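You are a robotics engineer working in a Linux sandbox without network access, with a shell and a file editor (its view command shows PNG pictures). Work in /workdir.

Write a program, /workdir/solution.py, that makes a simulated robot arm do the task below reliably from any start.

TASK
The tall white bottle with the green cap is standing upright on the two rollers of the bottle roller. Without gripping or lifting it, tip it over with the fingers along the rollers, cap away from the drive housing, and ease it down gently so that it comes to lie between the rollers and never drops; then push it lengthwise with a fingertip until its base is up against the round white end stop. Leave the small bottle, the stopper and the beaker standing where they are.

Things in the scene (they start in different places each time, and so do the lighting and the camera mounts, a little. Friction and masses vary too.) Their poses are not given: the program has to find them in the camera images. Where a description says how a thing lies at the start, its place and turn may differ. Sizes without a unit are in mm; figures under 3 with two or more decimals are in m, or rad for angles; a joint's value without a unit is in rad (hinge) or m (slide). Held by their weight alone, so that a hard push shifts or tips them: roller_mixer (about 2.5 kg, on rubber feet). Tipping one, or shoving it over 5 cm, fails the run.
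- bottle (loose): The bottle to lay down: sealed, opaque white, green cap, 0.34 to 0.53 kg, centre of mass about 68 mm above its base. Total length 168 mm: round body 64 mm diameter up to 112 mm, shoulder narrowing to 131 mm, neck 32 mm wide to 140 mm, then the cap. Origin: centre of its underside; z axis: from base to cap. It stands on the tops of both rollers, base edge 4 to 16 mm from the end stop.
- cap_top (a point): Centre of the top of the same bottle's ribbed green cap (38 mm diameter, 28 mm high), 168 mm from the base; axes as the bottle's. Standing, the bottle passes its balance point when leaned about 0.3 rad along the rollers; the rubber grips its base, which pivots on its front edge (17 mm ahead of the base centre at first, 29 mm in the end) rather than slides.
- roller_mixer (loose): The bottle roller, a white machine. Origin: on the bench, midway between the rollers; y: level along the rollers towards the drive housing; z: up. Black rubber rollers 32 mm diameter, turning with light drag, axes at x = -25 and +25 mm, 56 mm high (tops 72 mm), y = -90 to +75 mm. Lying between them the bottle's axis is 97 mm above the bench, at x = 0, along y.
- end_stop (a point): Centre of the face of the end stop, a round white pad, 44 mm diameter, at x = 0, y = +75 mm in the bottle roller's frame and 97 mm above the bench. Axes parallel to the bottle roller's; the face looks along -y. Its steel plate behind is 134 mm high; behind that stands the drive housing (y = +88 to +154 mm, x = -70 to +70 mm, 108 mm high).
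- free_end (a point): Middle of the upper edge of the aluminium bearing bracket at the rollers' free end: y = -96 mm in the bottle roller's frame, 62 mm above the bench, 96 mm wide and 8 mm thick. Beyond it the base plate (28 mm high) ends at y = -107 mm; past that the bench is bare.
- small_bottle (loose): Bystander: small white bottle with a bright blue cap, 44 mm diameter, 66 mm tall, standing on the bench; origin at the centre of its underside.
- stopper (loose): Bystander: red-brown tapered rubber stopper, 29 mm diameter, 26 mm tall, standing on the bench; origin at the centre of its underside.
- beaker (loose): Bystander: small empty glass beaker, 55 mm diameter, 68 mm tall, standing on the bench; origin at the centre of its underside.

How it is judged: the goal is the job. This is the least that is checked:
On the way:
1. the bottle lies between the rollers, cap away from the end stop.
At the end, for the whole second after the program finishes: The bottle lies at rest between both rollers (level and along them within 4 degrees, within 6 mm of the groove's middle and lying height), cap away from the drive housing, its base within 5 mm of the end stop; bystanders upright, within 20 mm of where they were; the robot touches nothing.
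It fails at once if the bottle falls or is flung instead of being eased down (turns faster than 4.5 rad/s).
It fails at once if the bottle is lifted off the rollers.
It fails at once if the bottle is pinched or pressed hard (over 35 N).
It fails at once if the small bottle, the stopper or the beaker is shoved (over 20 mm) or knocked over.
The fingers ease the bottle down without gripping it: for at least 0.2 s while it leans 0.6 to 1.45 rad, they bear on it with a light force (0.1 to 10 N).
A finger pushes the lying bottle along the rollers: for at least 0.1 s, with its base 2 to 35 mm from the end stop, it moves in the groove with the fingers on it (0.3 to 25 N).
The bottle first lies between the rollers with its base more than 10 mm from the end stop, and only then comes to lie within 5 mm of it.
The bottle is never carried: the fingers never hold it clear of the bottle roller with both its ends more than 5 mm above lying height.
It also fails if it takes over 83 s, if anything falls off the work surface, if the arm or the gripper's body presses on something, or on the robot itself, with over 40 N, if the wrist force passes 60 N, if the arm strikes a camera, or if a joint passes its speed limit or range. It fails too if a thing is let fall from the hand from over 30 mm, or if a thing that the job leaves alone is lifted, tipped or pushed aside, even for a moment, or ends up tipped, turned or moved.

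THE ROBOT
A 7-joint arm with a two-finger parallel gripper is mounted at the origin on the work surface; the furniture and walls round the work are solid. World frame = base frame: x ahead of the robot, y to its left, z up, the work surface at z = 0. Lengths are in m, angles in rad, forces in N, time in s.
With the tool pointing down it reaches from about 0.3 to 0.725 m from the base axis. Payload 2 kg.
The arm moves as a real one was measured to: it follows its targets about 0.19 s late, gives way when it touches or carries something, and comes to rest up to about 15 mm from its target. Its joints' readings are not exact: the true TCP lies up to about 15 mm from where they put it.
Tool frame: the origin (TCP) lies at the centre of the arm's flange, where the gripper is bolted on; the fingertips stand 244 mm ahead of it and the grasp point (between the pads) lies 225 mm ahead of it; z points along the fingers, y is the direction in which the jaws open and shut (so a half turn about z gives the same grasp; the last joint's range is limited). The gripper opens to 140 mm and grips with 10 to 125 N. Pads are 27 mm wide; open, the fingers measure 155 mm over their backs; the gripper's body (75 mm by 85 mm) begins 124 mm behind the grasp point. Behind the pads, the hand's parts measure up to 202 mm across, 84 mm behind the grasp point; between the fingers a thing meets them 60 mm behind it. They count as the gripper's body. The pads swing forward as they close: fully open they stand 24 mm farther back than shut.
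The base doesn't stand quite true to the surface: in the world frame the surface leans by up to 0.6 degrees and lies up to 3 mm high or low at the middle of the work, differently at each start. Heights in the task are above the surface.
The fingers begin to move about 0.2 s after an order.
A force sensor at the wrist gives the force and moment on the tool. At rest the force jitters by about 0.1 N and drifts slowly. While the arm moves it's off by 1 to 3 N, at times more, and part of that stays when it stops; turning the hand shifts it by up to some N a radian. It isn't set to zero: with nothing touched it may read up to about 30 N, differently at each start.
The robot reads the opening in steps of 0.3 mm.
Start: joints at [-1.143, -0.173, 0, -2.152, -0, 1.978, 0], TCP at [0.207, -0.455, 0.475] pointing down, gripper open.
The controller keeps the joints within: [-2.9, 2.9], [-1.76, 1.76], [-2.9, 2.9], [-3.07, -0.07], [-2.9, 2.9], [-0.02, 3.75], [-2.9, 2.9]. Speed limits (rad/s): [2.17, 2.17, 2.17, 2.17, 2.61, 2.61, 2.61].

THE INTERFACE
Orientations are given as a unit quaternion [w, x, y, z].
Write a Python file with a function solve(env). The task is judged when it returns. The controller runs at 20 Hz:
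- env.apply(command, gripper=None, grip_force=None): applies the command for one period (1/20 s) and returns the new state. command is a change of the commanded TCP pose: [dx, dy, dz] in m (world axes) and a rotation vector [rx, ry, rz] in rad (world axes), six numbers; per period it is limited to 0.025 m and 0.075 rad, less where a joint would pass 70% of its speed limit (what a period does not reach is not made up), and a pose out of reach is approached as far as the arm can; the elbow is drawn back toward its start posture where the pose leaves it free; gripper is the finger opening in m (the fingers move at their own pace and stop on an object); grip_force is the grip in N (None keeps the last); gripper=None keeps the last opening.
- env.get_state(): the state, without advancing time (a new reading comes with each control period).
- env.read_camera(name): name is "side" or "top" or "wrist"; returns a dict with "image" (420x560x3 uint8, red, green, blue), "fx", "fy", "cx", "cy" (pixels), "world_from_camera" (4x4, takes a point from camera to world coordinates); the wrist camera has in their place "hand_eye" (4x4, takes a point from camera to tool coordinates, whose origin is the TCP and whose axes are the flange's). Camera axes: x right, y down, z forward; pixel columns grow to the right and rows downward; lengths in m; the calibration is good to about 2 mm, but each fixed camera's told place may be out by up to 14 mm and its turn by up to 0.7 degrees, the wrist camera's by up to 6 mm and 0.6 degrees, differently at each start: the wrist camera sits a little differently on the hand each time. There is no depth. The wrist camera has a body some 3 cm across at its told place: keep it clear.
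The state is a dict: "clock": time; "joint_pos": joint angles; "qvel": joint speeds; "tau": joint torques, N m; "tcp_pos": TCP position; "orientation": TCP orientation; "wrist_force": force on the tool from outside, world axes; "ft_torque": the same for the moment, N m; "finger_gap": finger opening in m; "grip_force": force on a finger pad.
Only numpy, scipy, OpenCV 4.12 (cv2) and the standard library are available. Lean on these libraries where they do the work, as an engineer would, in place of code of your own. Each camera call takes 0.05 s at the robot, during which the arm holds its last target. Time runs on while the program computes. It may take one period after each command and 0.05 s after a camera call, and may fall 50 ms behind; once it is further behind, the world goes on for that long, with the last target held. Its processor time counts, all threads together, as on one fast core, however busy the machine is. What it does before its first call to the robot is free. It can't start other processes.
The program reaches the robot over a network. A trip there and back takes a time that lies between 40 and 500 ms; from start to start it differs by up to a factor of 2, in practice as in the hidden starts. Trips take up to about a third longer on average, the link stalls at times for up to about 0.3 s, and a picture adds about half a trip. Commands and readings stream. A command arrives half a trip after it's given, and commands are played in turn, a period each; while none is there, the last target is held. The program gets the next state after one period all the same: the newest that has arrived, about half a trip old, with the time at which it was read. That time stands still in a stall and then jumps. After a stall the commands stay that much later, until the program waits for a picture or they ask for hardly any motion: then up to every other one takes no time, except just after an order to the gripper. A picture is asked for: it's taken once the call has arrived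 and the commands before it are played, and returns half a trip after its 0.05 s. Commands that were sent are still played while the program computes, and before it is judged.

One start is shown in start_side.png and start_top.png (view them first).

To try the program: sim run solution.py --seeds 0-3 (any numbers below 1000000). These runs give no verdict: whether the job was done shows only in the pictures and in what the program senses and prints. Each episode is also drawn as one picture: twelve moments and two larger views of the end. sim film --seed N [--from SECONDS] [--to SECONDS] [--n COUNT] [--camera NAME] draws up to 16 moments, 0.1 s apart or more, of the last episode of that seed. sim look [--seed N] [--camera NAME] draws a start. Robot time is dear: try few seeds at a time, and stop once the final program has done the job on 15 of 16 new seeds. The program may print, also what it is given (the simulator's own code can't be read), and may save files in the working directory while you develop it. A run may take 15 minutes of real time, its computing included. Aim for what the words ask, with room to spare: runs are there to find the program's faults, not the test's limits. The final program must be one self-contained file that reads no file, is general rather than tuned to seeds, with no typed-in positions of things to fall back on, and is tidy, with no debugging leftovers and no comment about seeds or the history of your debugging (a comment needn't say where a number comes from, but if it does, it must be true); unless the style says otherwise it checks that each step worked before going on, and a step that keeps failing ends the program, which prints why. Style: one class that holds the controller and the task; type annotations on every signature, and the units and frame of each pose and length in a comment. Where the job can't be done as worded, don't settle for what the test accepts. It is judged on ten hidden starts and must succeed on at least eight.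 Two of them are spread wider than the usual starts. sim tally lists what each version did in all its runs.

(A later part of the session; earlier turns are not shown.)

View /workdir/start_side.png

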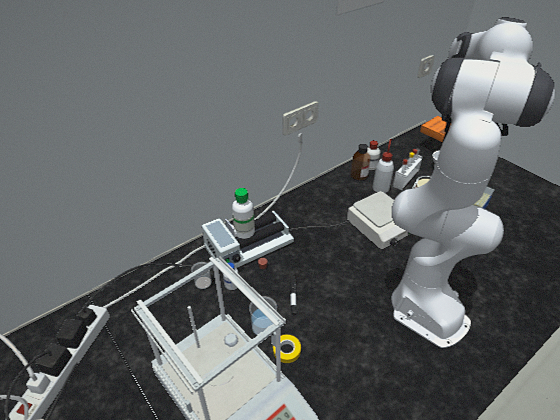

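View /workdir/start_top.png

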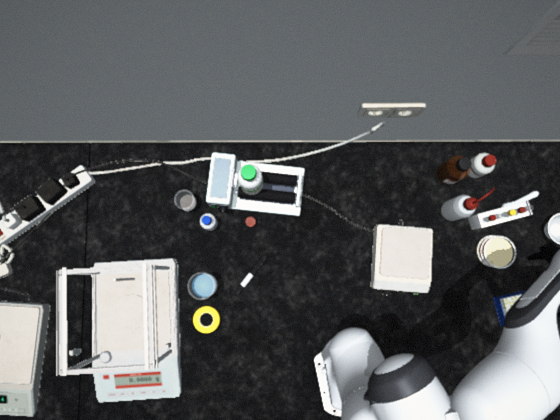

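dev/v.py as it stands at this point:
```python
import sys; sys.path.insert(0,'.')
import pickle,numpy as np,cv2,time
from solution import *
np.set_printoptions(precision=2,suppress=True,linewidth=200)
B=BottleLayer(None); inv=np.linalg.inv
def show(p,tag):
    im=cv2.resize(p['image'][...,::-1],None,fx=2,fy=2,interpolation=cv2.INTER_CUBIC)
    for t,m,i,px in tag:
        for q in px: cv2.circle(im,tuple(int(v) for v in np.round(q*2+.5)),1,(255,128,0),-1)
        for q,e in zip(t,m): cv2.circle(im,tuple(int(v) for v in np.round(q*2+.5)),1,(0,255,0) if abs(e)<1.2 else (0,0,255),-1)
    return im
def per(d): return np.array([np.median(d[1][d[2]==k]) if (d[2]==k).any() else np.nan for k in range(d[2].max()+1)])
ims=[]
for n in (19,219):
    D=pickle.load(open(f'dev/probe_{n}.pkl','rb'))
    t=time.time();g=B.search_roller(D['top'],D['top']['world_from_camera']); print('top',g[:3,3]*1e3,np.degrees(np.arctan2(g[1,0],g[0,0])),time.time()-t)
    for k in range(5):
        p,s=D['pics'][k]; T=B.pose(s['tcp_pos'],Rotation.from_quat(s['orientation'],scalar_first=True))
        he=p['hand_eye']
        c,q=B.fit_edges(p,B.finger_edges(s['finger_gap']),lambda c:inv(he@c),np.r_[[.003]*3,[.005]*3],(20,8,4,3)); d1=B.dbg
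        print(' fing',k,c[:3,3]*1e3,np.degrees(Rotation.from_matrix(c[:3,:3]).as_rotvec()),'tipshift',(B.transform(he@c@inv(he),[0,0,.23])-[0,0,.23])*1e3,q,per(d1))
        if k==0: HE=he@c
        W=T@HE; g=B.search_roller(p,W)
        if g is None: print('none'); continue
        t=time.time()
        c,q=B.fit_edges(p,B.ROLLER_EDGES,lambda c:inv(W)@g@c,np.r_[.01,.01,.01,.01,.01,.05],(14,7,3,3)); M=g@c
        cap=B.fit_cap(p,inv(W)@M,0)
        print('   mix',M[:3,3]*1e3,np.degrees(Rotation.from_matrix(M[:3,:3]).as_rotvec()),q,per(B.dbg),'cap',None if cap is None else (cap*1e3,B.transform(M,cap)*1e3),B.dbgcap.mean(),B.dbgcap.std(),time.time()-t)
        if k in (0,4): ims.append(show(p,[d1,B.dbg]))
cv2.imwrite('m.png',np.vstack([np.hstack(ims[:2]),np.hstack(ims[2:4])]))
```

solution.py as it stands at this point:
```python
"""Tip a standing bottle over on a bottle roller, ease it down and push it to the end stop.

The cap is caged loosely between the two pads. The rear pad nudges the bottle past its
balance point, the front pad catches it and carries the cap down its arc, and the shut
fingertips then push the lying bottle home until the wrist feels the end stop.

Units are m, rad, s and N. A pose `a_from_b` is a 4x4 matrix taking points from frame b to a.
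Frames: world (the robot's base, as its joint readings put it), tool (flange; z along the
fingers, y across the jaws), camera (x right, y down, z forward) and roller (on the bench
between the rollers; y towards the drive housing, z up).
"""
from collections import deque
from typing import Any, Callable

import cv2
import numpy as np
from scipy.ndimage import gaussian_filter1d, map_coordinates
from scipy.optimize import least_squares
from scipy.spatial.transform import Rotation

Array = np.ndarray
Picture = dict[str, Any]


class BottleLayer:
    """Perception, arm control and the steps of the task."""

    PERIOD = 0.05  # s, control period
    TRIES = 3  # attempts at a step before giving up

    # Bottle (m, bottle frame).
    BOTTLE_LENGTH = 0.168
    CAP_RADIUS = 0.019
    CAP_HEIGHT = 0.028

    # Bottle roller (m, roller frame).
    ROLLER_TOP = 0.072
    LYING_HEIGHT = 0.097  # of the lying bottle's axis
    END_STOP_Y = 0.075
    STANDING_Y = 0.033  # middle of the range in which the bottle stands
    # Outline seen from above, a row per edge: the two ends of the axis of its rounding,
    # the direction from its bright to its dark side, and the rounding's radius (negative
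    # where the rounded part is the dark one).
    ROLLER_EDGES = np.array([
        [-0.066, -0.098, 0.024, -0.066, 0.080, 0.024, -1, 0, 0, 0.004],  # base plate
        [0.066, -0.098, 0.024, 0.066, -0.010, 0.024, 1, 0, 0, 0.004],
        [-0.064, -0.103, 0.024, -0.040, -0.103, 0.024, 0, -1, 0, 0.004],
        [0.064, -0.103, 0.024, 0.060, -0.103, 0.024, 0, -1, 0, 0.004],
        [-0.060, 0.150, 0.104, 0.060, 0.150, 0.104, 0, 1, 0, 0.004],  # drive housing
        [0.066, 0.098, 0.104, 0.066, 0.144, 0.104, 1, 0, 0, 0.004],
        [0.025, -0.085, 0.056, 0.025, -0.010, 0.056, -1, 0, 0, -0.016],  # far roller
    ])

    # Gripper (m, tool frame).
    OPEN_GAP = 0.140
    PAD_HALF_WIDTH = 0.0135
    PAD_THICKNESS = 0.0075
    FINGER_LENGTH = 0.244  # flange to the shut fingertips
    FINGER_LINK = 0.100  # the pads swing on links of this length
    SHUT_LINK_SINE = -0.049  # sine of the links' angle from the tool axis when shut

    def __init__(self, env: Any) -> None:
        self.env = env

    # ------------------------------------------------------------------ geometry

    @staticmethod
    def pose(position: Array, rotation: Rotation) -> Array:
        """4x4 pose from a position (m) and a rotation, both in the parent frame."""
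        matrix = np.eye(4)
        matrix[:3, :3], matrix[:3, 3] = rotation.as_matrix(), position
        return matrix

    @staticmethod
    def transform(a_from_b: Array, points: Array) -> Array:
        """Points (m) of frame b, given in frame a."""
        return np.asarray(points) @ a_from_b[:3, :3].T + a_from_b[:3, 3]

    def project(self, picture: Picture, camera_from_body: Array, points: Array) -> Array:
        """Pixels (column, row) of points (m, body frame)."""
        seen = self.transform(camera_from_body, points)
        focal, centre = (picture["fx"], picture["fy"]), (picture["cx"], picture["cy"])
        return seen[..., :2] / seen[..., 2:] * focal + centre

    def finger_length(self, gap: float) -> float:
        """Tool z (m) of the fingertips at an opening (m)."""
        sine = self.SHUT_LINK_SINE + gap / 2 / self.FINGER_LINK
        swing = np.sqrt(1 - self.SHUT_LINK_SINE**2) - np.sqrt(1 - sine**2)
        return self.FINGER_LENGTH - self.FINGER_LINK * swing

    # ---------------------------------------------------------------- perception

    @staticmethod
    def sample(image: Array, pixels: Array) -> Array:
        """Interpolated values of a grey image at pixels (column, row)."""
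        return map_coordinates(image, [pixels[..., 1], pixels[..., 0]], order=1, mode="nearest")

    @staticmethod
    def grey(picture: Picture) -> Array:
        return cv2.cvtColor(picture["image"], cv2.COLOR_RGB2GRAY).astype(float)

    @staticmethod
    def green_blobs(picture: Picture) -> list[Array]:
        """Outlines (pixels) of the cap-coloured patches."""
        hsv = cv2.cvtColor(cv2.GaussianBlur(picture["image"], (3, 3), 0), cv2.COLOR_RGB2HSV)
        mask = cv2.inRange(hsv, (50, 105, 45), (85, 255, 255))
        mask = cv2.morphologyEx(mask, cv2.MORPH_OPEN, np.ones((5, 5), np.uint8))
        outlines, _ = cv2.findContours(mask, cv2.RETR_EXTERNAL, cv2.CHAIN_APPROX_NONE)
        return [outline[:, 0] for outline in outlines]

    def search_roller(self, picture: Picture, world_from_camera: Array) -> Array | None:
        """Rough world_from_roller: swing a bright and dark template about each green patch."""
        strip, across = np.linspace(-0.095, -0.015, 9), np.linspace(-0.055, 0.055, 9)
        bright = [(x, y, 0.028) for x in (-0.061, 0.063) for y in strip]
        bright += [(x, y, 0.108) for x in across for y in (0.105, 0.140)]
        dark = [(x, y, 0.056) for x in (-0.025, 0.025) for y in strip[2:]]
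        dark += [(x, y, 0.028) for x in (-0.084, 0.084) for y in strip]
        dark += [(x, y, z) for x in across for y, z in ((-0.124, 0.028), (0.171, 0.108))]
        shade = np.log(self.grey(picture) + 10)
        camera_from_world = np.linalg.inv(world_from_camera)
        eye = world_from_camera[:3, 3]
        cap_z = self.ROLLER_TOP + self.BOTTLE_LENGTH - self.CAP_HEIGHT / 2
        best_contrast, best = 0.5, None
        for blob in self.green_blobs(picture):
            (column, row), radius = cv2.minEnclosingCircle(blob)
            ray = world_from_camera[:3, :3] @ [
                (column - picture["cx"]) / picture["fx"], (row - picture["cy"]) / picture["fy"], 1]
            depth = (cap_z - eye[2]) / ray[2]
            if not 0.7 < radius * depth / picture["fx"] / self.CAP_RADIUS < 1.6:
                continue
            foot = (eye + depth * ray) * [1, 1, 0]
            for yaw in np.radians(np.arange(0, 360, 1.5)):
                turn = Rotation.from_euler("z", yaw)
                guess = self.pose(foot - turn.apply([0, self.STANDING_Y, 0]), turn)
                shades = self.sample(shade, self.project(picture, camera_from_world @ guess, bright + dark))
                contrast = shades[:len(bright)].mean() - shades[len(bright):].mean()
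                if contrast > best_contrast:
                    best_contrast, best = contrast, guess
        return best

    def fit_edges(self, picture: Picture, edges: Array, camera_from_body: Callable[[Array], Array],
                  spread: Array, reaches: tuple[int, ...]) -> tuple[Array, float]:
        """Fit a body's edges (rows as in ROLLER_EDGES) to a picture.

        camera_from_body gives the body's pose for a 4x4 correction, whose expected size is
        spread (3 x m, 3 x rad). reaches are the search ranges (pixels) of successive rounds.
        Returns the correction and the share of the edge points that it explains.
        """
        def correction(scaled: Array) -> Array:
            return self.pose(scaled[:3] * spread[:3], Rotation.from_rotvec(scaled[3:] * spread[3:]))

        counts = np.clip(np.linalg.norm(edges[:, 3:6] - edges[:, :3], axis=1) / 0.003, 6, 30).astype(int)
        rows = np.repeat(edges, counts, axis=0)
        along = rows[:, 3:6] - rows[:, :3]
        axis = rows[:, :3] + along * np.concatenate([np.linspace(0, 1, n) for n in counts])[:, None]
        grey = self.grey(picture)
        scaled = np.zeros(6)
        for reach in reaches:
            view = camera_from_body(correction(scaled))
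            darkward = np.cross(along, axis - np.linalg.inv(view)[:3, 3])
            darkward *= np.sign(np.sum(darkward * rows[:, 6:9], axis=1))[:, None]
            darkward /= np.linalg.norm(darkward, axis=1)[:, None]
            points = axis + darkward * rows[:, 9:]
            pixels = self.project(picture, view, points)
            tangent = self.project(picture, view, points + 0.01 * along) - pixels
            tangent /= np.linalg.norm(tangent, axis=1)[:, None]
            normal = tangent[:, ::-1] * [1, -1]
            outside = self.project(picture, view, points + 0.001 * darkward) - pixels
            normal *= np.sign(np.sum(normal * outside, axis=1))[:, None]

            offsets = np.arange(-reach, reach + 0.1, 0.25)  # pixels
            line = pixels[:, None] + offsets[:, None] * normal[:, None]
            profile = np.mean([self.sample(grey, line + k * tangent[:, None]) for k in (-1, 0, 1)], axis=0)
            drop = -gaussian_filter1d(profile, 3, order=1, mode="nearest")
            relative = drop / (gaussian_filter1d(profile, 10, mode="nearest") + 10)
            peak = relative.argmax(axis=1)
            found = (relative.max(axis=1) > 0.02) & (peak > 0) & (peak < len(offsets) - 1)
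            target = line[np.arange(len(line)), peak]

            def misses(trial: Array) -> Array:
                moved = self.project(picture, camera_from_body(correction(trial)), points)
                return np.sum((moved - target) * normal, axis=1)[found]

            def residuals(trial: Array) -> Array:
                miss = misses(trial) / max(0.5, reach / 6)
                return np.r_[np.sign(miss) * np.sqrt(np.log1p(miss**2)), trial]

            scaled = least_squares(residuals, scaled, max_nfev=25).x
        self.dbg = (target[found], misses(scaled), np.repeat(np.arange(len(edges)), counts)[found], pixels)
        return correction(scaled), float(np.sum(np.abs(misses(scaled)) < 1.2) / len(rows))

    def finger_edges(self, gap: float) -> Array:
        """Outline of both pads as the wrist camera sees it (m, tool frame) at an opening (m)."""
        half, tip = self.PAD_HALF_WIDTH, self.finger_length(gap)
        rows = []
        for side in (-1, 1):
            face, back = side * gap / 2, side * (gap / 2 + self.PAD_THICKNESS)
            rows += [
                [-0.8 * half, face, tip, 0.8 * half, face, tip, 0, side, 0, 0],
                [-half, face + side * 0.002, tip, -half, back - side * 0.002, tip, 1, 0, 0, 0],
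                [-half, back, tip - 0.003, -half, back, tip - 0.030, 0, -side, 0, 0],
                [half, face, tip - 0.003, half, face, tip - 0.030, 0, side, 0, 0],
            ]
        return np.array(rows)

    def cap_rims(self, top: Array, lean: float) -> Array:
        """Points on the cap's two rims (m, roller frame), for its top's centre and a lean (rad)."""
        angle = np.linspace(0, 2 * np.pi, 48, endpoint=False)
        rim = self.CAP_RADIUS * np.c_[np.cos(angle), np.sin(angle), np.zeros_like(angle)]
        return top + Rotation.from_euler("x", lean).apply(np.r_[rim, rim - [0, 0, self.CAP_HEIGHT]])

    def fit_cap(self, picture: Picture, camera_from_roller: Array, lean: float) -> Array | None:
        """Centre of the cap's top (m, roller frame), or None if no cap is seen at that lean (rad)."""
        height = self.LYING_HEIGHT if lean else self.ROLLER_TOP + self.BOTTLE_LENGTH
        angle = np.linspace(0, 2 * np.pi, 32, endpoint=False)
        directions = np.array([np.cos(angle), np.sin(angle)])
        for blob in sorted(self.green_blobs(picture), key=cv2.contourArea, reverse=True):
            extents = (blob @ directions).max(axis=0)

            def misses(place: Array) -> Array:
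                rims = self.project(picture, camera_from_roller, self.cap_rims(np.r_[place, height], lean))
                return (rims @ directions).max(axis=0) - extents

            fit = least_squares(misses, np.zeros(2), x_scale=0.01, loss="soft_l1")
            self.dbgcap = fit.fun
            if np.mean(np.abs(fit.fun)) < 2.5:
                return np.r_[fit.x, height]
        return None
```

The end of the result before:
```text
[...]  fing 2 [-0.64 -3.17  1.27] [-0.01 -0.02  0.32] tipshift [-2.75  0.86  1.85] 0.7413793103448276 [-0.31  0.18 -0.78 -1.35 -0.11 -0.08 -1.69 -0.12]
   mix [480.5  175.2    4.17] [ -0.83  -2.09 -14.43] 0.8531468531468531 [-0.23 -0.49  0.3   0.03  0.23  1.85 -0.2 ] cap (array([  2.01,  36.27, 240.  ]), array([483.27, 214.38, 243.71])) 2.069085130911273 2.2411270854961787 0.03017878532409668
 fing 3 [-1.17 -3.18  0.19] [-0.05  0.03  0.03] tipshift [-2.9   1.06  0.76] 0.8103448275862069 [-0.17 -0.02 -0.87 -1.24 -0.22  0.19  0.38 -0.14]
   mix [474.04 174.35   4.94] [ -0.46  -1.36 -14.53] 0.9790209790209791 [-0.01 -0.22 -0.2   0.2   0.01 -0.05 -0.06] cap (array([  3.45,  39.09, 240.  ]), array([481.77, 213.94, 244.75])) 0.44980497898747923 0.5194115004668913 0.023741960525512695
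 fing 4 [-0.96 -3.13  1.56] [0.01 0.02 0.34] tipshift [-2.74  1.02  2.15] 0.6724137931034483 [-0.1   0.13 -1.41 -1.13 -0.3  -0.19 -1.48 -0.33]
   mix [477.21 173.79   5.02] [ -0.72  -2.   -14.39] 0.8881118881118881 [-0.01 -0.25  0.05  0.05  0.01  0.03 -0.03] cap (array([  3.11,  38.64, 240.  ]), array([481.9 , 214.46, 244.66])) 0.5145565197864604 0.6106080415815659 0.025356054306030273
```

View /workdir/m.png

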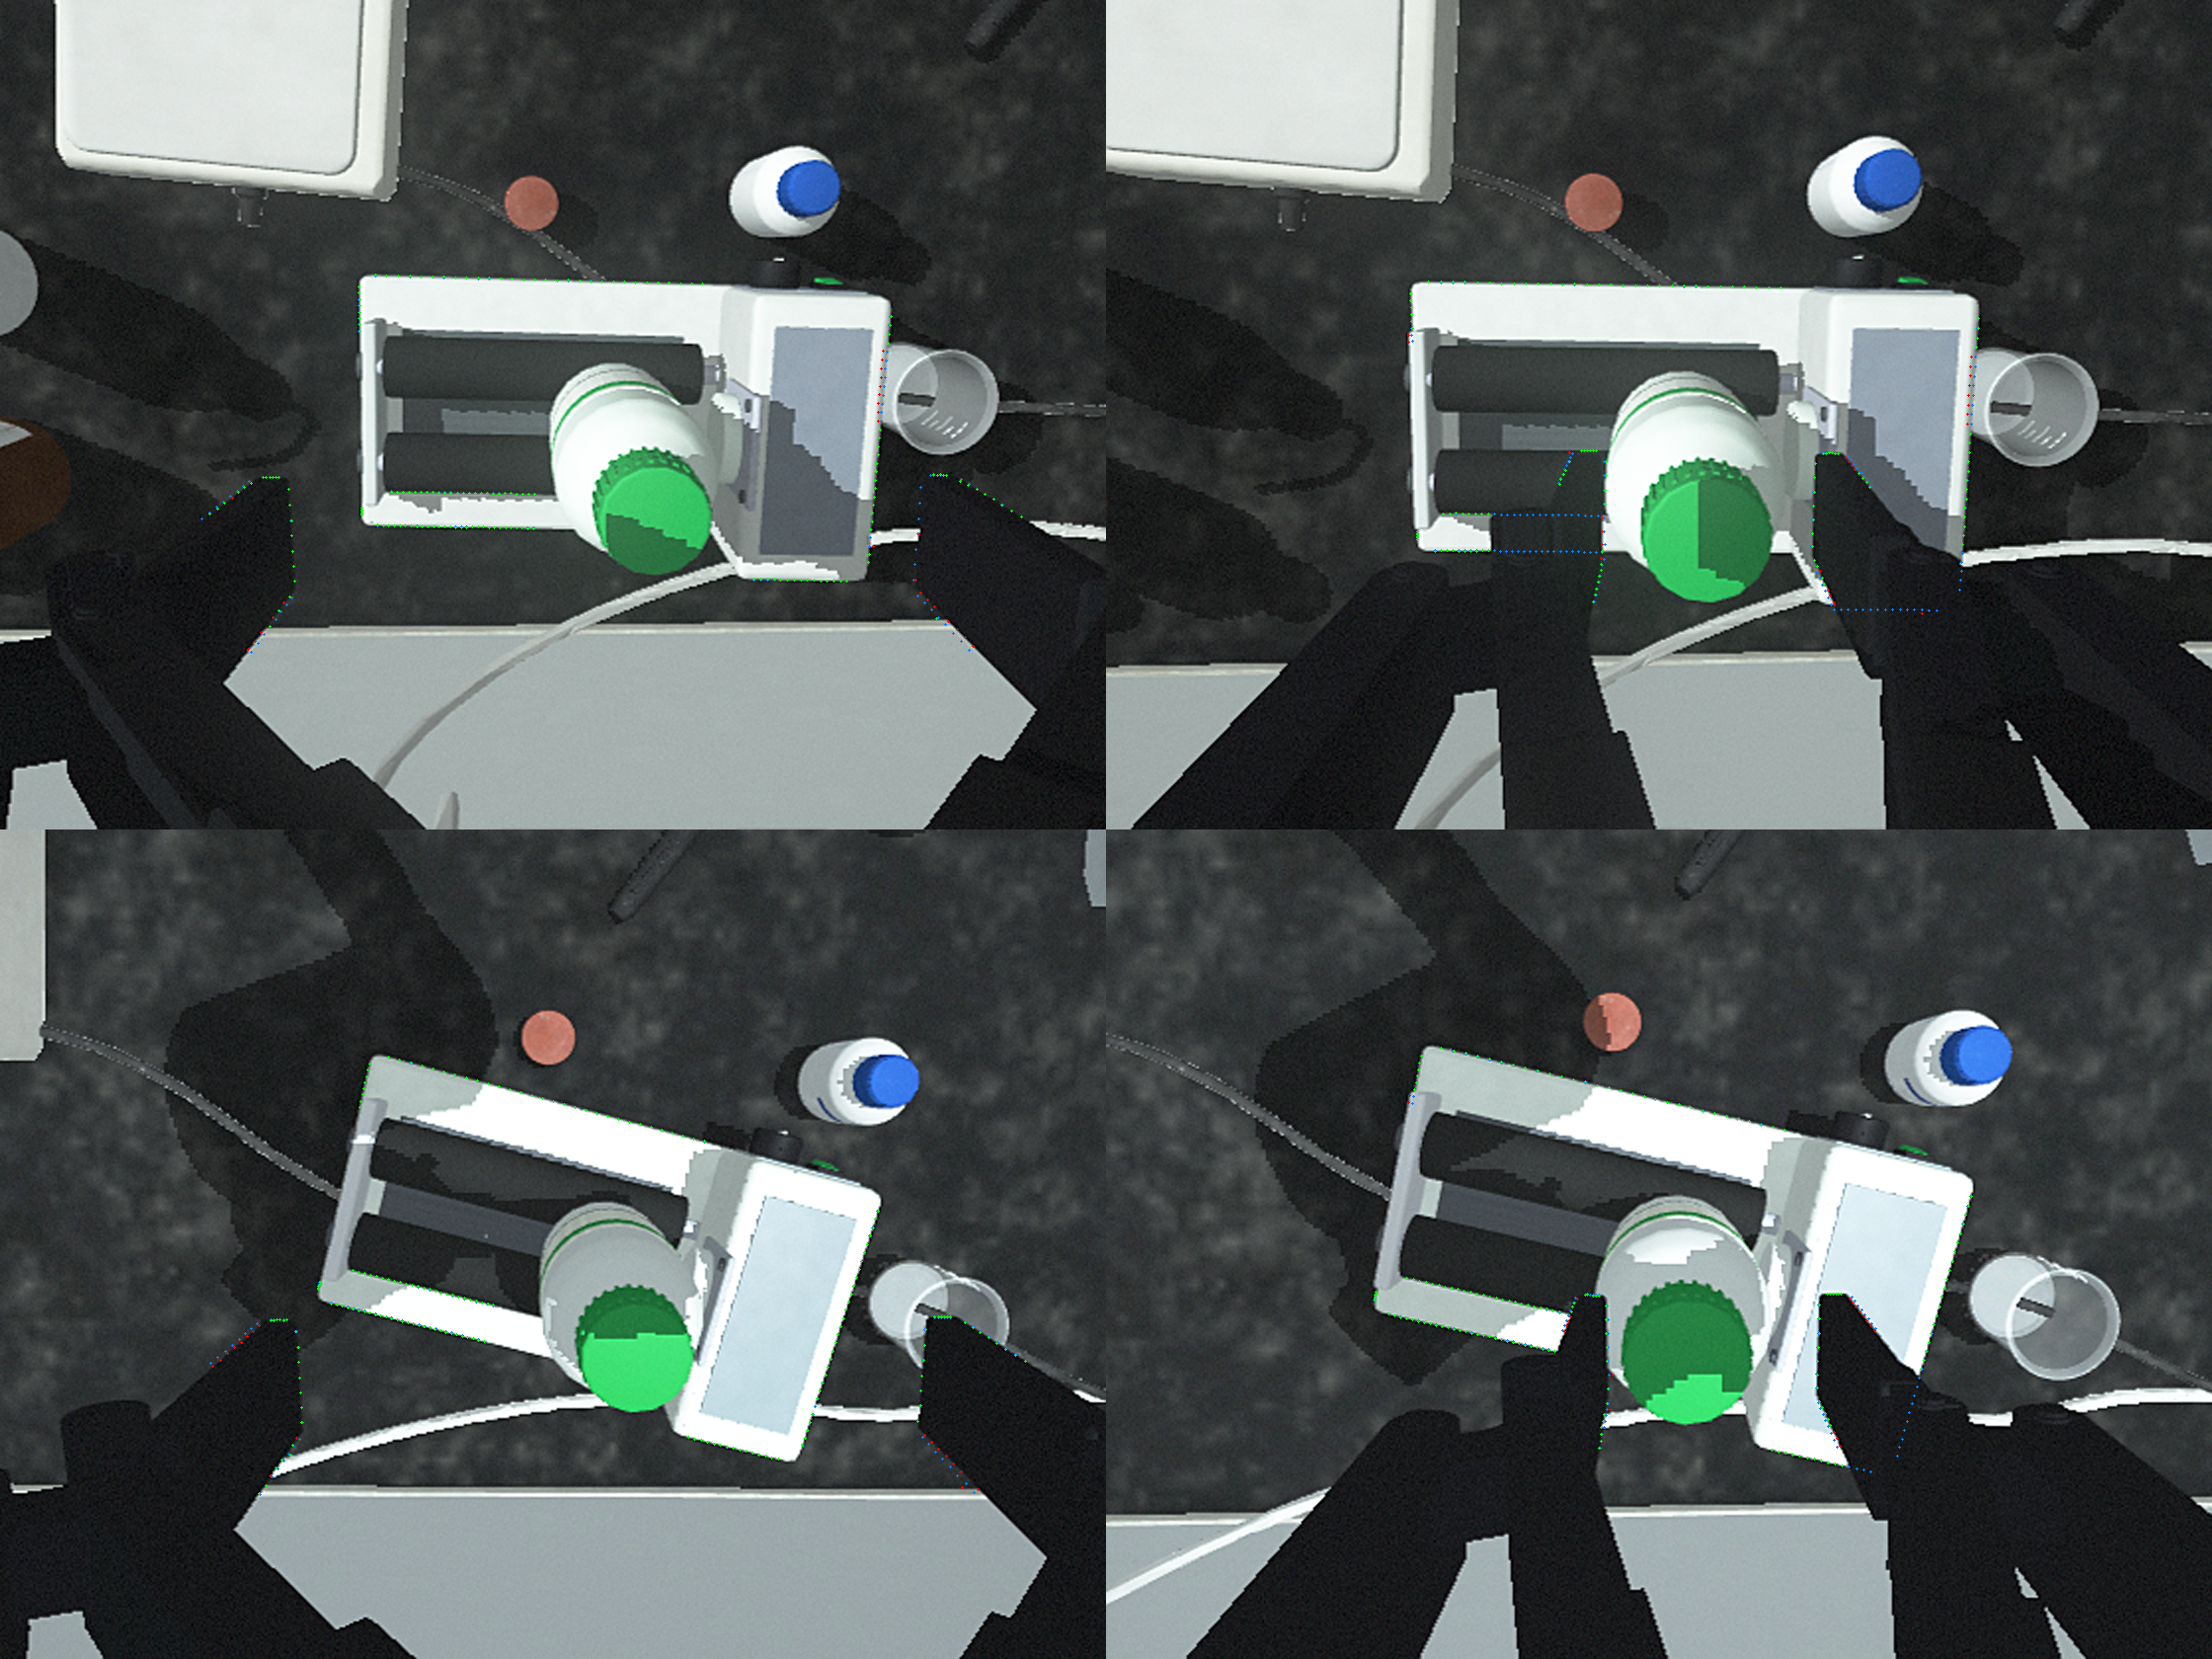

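```bash
cd /workdir; python3 - <<'E'
s=open('solution.py').read()
s=s.replace("""            peak = relative.argmax(axis=1)
""","""            # The relative drop picks the edge whatever the lighting; the plain drop places it.
            near = np.abs(offsets - offsets[relative.argmax(axis=1), None]) <= 1.5
            peak = np.where(near, drop, -np.inf).argmax(axis=1)
""")
open('solution.py','w').write(s)
E
python3 dev/v.py
cat > dev/cal.py <<'E'
import sys; sys.path.insert(0,'.')
import pickle,numpy as np,cv2,time
from solution import *
np.set_printoptions(precision=2,suppress=True,linewidth=200)
B=BottleLayer(None); inv=np.linalg.inv
E0=B.ROLLER_EDGES.copy()
def edges(rp,rh):
    E=E0.copy()
    for i in range(6):
        r=rp if i<4 else rh
        for o in (0,3):
            E[i,o:o+3]+=(0.004-r)*(E[i,6:9]+[0,0,1])
        E[i,9]=r
    return E
for rp,rh in [(.002,.002),(.004,.004),(.002,.005),(.004,.007),(.006,.006),(.006,.003)]:
  print(rp,rh)
  for n in (19,219):
    D=pickle.load(open(f'dev/probe_{n}.pkl','rb'))
    for k in (0,3):
        p,s=D['pics'][k]; T=B.pose(s['tcp_pos'],Rotation.from_quat(s['orientation'],scalar_first=True))
        he=p['hand_eye']
        if k==0: HE=he@B.fit_edges(p,B.finger_edges(s['finger_gap']),lambda c:inv(he@c),np.r_[[.003]*3,[.005]*3],(20,8,4,3))[0]
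        W=T@HE; g=B.search_roller(p,W)
        c,q=B.fit_edges(p,edges(rp,rh),lambda c:inv(W)@g@c,np.r_[.01,.01,.01,.02,.02,.05],(14,7,3,3)); M=g@c;d=B.dbg
        cap=B.fit_cap(p,inv(W)@M,0)
        print('   ',M[:3,3]*1e3,np.degrees(Rotation.from_matrix(M[:3,:3]).as_rotvec()),np.array([np.median(d[1][d[2]==k]) for k in range(7)]),cap*1e3,B.dbgcap.mean().round(2))
E
python3 dev/cal.py 2>/dev/null
```

```text
top [488.   -15.98   0.  ] 1.5000000000000002 0.016000986099243164
 fing 0 [ 0.24 -0.52  2.1 ] [-0.1   0.07  0.22] tipshift [ 0.29 -0.41  2.03] 0.6206896551724138 [-1.35  0.17 -0.13 -2.15 -0.17  0.21 -0.82 -1.52]
   mix [500.72 -11.49   3.97] [-1.51 -1.51 -1.88] 0.916083916083916 [-0.02  0.02  0.27 -0.26 -0.01  0.04  0.23] cap (array([ -0.12,  28.22, 240.  ]), array([495.31,  23.14, 243.07])) 0.6151205929698912 0.5672931776824236 0.02825784683227539
 fing 1 [ 0.44 -0.74  1.08] [-0.09 -0.04  0.07] tipshift [-0.17 -0.25  1.1 ] 0.8620689655172413 [-0.34  0.37 -0.4  -1.34 -0.22 -0.02 -0.53 -0.44]
   mix [500.56 -11.62   5.73] [-0.06 -1.28 -1.97] 0.6153846153846154 [-0.01 -0.11  0.25 -0.17  0.01   nan  0.05] cap (array([ -1.72,  33.42, 240.  ]), array([494.64,  22.19, 245.61])) 0.6909932935979216 0.5295987725221658 0.025859355926513672
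 fing 2 [-0.26 -0.7   1.72] [-0.04  0.08 -0.29] tipshift [-0.24 -0.18  1.77] 0.7413793103448276 [-0.26   nan -0.16 -1.77 -0.21  0.11 -0.48 -0.41]
   mix [500.35  -9.14   3.37] [-0.68 -1.44 -1.99] 0.8181818181818182 [-0.27 -0.22  0.24 -0.01  0.25  2.8  -0.01] cap (array([ -0.78,  29.98, 240.  ]), array([494.62,  23.79, 242.92])) 1.3635732713355706 1.5237239079935416 0.03299665451049805
 fing 3 [ 0.27 -0.85  1.63] [-0.12 -0.01  0.1 ] tipshift [-0.05 -0.19  1.62] 0.9310344827586207 [-0.3   0.25 -0.63 -1.14 -0.5   0.02 -0.55 -0.5 ]
   mix [499.19 -13.03   4.16] [-1.73 -1.34 -2.  ] 0.8181818181818182 [ 0.01 -0.02   nan -0.1  -0.01  0.1  -0.02] cap (array([  0.27,  28.3 , 240.  ]), array([494.96,  22.57, 243.15])) 0.4862906293623256 0.49137605479418467 0.030207395553588867
 fing 4 [ 0.4  -0.19 -0.61] [-0.09 -0.19 -0.53] tipshift [-0.03  0.12 -0.63] 0.7758620689655172 [-0.18  0.03 -0.88 -0.88  0.13  0.12 -0.23 -0.49]
   mix [500.76 -10.17   6.14] [-0.09 -1.46 -1.94] 0.5314685314685315 [ 0.02 -0.28  0.19 -0.05  0.05  0.33  0.03] cap (array([ -1.68,  33.12, 240.  ]), array([494.08,  23.47, 245.98])) 0.7857082178331055 0.6934046778185168 0.028479814529418945
top [470.58 187.88   0.  ] -19.500000000000018 0.04020428657531738
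 fing 0 [-0.13 -3.13  1.02] [-0.02 -0.17  0.25] tipshift [-2.74  0.89  1.62] 0.7068965517241379 [-0.07  0.17 -0.25 -2.04  0.08 -0.04 -1.85 -0.62]
   mix [477.43 172.23   3.95] [ -0.82  -1.8  -14.52] 0.993006993006993 [-0.01 -0.22  0.05  0.22  0.    0.03  0.03] cap (array([  3.06,  38.4 , 240.  ]), array([482.99, 213.  , 243.52])) 0.4535461239407769 0.5131120166430168 0.023331165313720703
 fing 1 [-0.83 -3.18  0.73] [-0.02 -0.02  0.32] tipshift [-2.86  1.05  1.33] 0.896551724137931 [-0.14  0.16 -1.15 -1.03 -0.14 -0.02 -1.07 -0.28]
   mix [477.58 172.47   4.15] [ -0.71  -1.77 -14.49] 0.8321678321678322 [ 0.01 -0.04  0.    0.01 -0.01  0.03  0.02] cap (array([  2.89,  38.73, 240.  ]), array([483.11, 213.1 , 243.79])) 0.46380746726429806 0.4345274455028952 0.024564266204833984
 fing 2 [-0.99 -3.19  0.43] [-0.02  0.03  0.25] tipshift [-2.93  0.97  1.02] 0.8793103448275862 [-0.31  0.27 -0.61 -1.26 -0.16 -0.07 -1.14 -0.25]
   mix [480.21 175.26   3.46] [ -0.73  -1.74 -14.43] 0.8531468531468531 [-0.25 -0.25  0.28  0.01  0.1   2.19 -0.01] cap (array([  0.85,  36.7 , 240.  ]), array([483.36, 214.52, 243.04])) 1.9733302528863295 2.2729715899467995 0.024716615676879883
 fing 3 [-0.87 -3.09 -0.21] [-0.03 -0.04  0.08] tipshift [-2.93  1.06  0.38] 0.7931034482758621 [-0.19 -0.03 -0.71 -1.22 -0.16  0.24  1.3   0.03]
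   mix [474.24 174.53   3.63] [ -0.57  -1.07 -14.52] 0.9790209790209791 [ 0.01 -0.05 -0.03  0.14 -0.04  0.05 -0.01] cap (array([  2.59,  38.22, 240.  ]), array([482.22, 213.81, 243.34])) 0.3189818810254562 0.5129983407760081 0.024224042892456055
 fing 4 [-0.83 -3.47  0.11] [-0.07 -0.03  0.3 ] tipshift [-3.1   1.08  0.71] 0.8793103448275862 [-0.22  0.17 -0.78 -1.2  -0.46  0.04 -1.03 -0.39]
   mix [477.06 173.99   4.11] [ -0.89  -1.66 -14.4 ] 0.8881118881118881 [-0.01 -0.04  0.    0.02  0.02  0.01  0.01] cap (array([  2.38,  37.82, 240.  ]), array([482.34, 214.56, 243.61])) 0.4147743637195083 0.6164526076576259 0.024293899536132812
0.002 0.002
    [500.7  -11.79   2.32] [-1.94 -1.27 -1.87] [-0.21  0.01  0.6  -0.13  0.03 -0.01  0.25] [ -0.41  27.05 240.  ] 0.48
    [499.1  -13.53   2.05] [-2.18 -0.95 -1.97] [ 0.02  0.01   nan  0.02  0.   -0.02  0.01] [ -0.66  26.71 240.  ] 0.28
    [477.33 172.08   2.06] [ -1.13  -1.38 -14.47] [-0.23 -0.02  0.28  0.06  0.   -0.01  0.01] [  2.29  37.53 240.  ] 0.31
    [474.27 174.33   1.72] [ -0.72  -0.89 -14.48] [-0.01  0.    0.    0.03 -0.01  0.02  0.01] [  2.39  37.55 240.  ] 0.13
0.004 0.004
    [500.8  -11.62   3.97] [-1.72 -1.64 -1.95] [-0.11  0.03  0.28 -0.16  0.   -0.01  0.28] [  0.31  27.54 240.  ] 0.6
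    [499.22 -13.18   3.93] [-1.9  -1.33 -2.03] [ 0.01 -0.03   nan -0.03 -0.03  0.05 -0.03] [  0.24  27.74 240.  ] 0.45
    [477.42 172.21   3.87] [ -0.92  -1.75 -14.53] [-0.03 -0.07  0.05  0.15  0.02  0.01 -0.02] [  2.95  38.06 240.  ] 0.45
    [474.27 174.51   3.57] [ -0.6   -1.07 -14.51] [ 0.    0.   -0.03  0.23 -0.02 -0.03  0.02] [  2.63  38.1  240.  ] 0.31
0.002 0.005
    [500.39 -11.21   3.65] [-1.74 -1.02 -1.97] [ 0.   -0.02  0.24 -0.28 -0.01 -0.01  0.25] [ -1.6   27.06 240.  ] 0.65
    [499.08 -12.8    3.26] [-1.88 -0.99 -2.07] [ 0.01  0.01  0.58 -0.2   0.01  0.03 -0.03] [ -0.82  27.33 240.  ] 0.43
    [477.16 172.68   3.71] [ -0.78  -1.31 -14.53] [ 0.   -0.01  0.01 -0.01  0.   -0.   -0.01] [  1.55  38.02 240.  ] 0.49
    [474.19 174.83   2.86] [ -0.59  -0.69 -14.57] [-0.    0.   -0.03 -0.02  0.    0.02  0.01] [  1.42  37.61 240.  ] 0.29
0.004 0.007
    [500.48 -11.08   5.47] [-1.42 -1.46 -2.  ] [ 0.02 -0.    0.06 -0.21 -0.03 -0.    0.01] [ -0.65  27.96 240.  ] 0.78
    [499.18 -12.47   5.24] [-1.6  -1.42 -2.14] [ 0.    0.02 -0.98 -0.2  -0.01  0.02  0.  ] [  0.26  28.41 240.  ] 0.6
    [477.31 172.71   5.53] [ -0.61  -1.81 -14.61] [ 0.01  0.   -0.04 -0.   -0.   -0.02 -0.21] [  2.65  38.54 240.  ] 0.62
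    [474.28 174.96   4.74] [ -0.47  -1.02 -14.62] [-0.01  0.01 -0.14  0.04 -0.01 -0.01 -0.07] [  2.1   38.27 240.  ] 0.45
0.006 0.006
    [500.81 -11.44   5.74] [-1.45 -1.96 -1.98] [ 0.02 -0.02  0.01 -0.03  0.02 -0.01 -0.  ] [  0.92  28.21 240.  ] 0.74
    [499.35 -12.78   6.03] [-1.55 -1.83 -2.11] [-0.   -0.04 -1.02 -0.02  0.    0.03 -0.  ] [  1.55  29.01 240.  ] 0.62
    [477.47 172.3    5.97] [ -0.61  -2.25 -14.56] [ 0.   -0.25 -0.04  0.22  0.   -0.02 -0.22] [  3.98  38.99 240.  ] 0.61
    [474.33 174.64   5.69] [ -0.48  -1.44 -14.58] [-0.01 -0.03 -0.18  0.22 -0.    0.   -0.07] [  3.4   38.84 240.  ] 0.49
0.006 0.003
    [501.12 -11.96   4.12] [-1.71 -2.05 -1.9 ] [-0.28 -0.21  0.25 -0.01  0.22 -0.01  0.24] [  1.57  27.91 240.  ] 0.57
    [499.35 -13.43   4.82] [-1.8  -1.75 -1.98] [ 0.01 -0.12   nan  0.04  0.01  0.02 -0.03] [  1.58  28.51 240.  ] 0.48
    [477.62 171.83   4.57] [ -0.74  -2.35 -14.45] [-0.28 -0.2   0.03  0.24  0.14  0.01 -0.05] [  4.71  39.22 240.  ] 0.45
    [474.36 174.13   4.58] [ -0.64  -1.57 -14.49] [-0.01 -0.01 -0.01  0.24 -0.   -0.04  0.01] [  4.16  38.65 240.  ] 0.34
```

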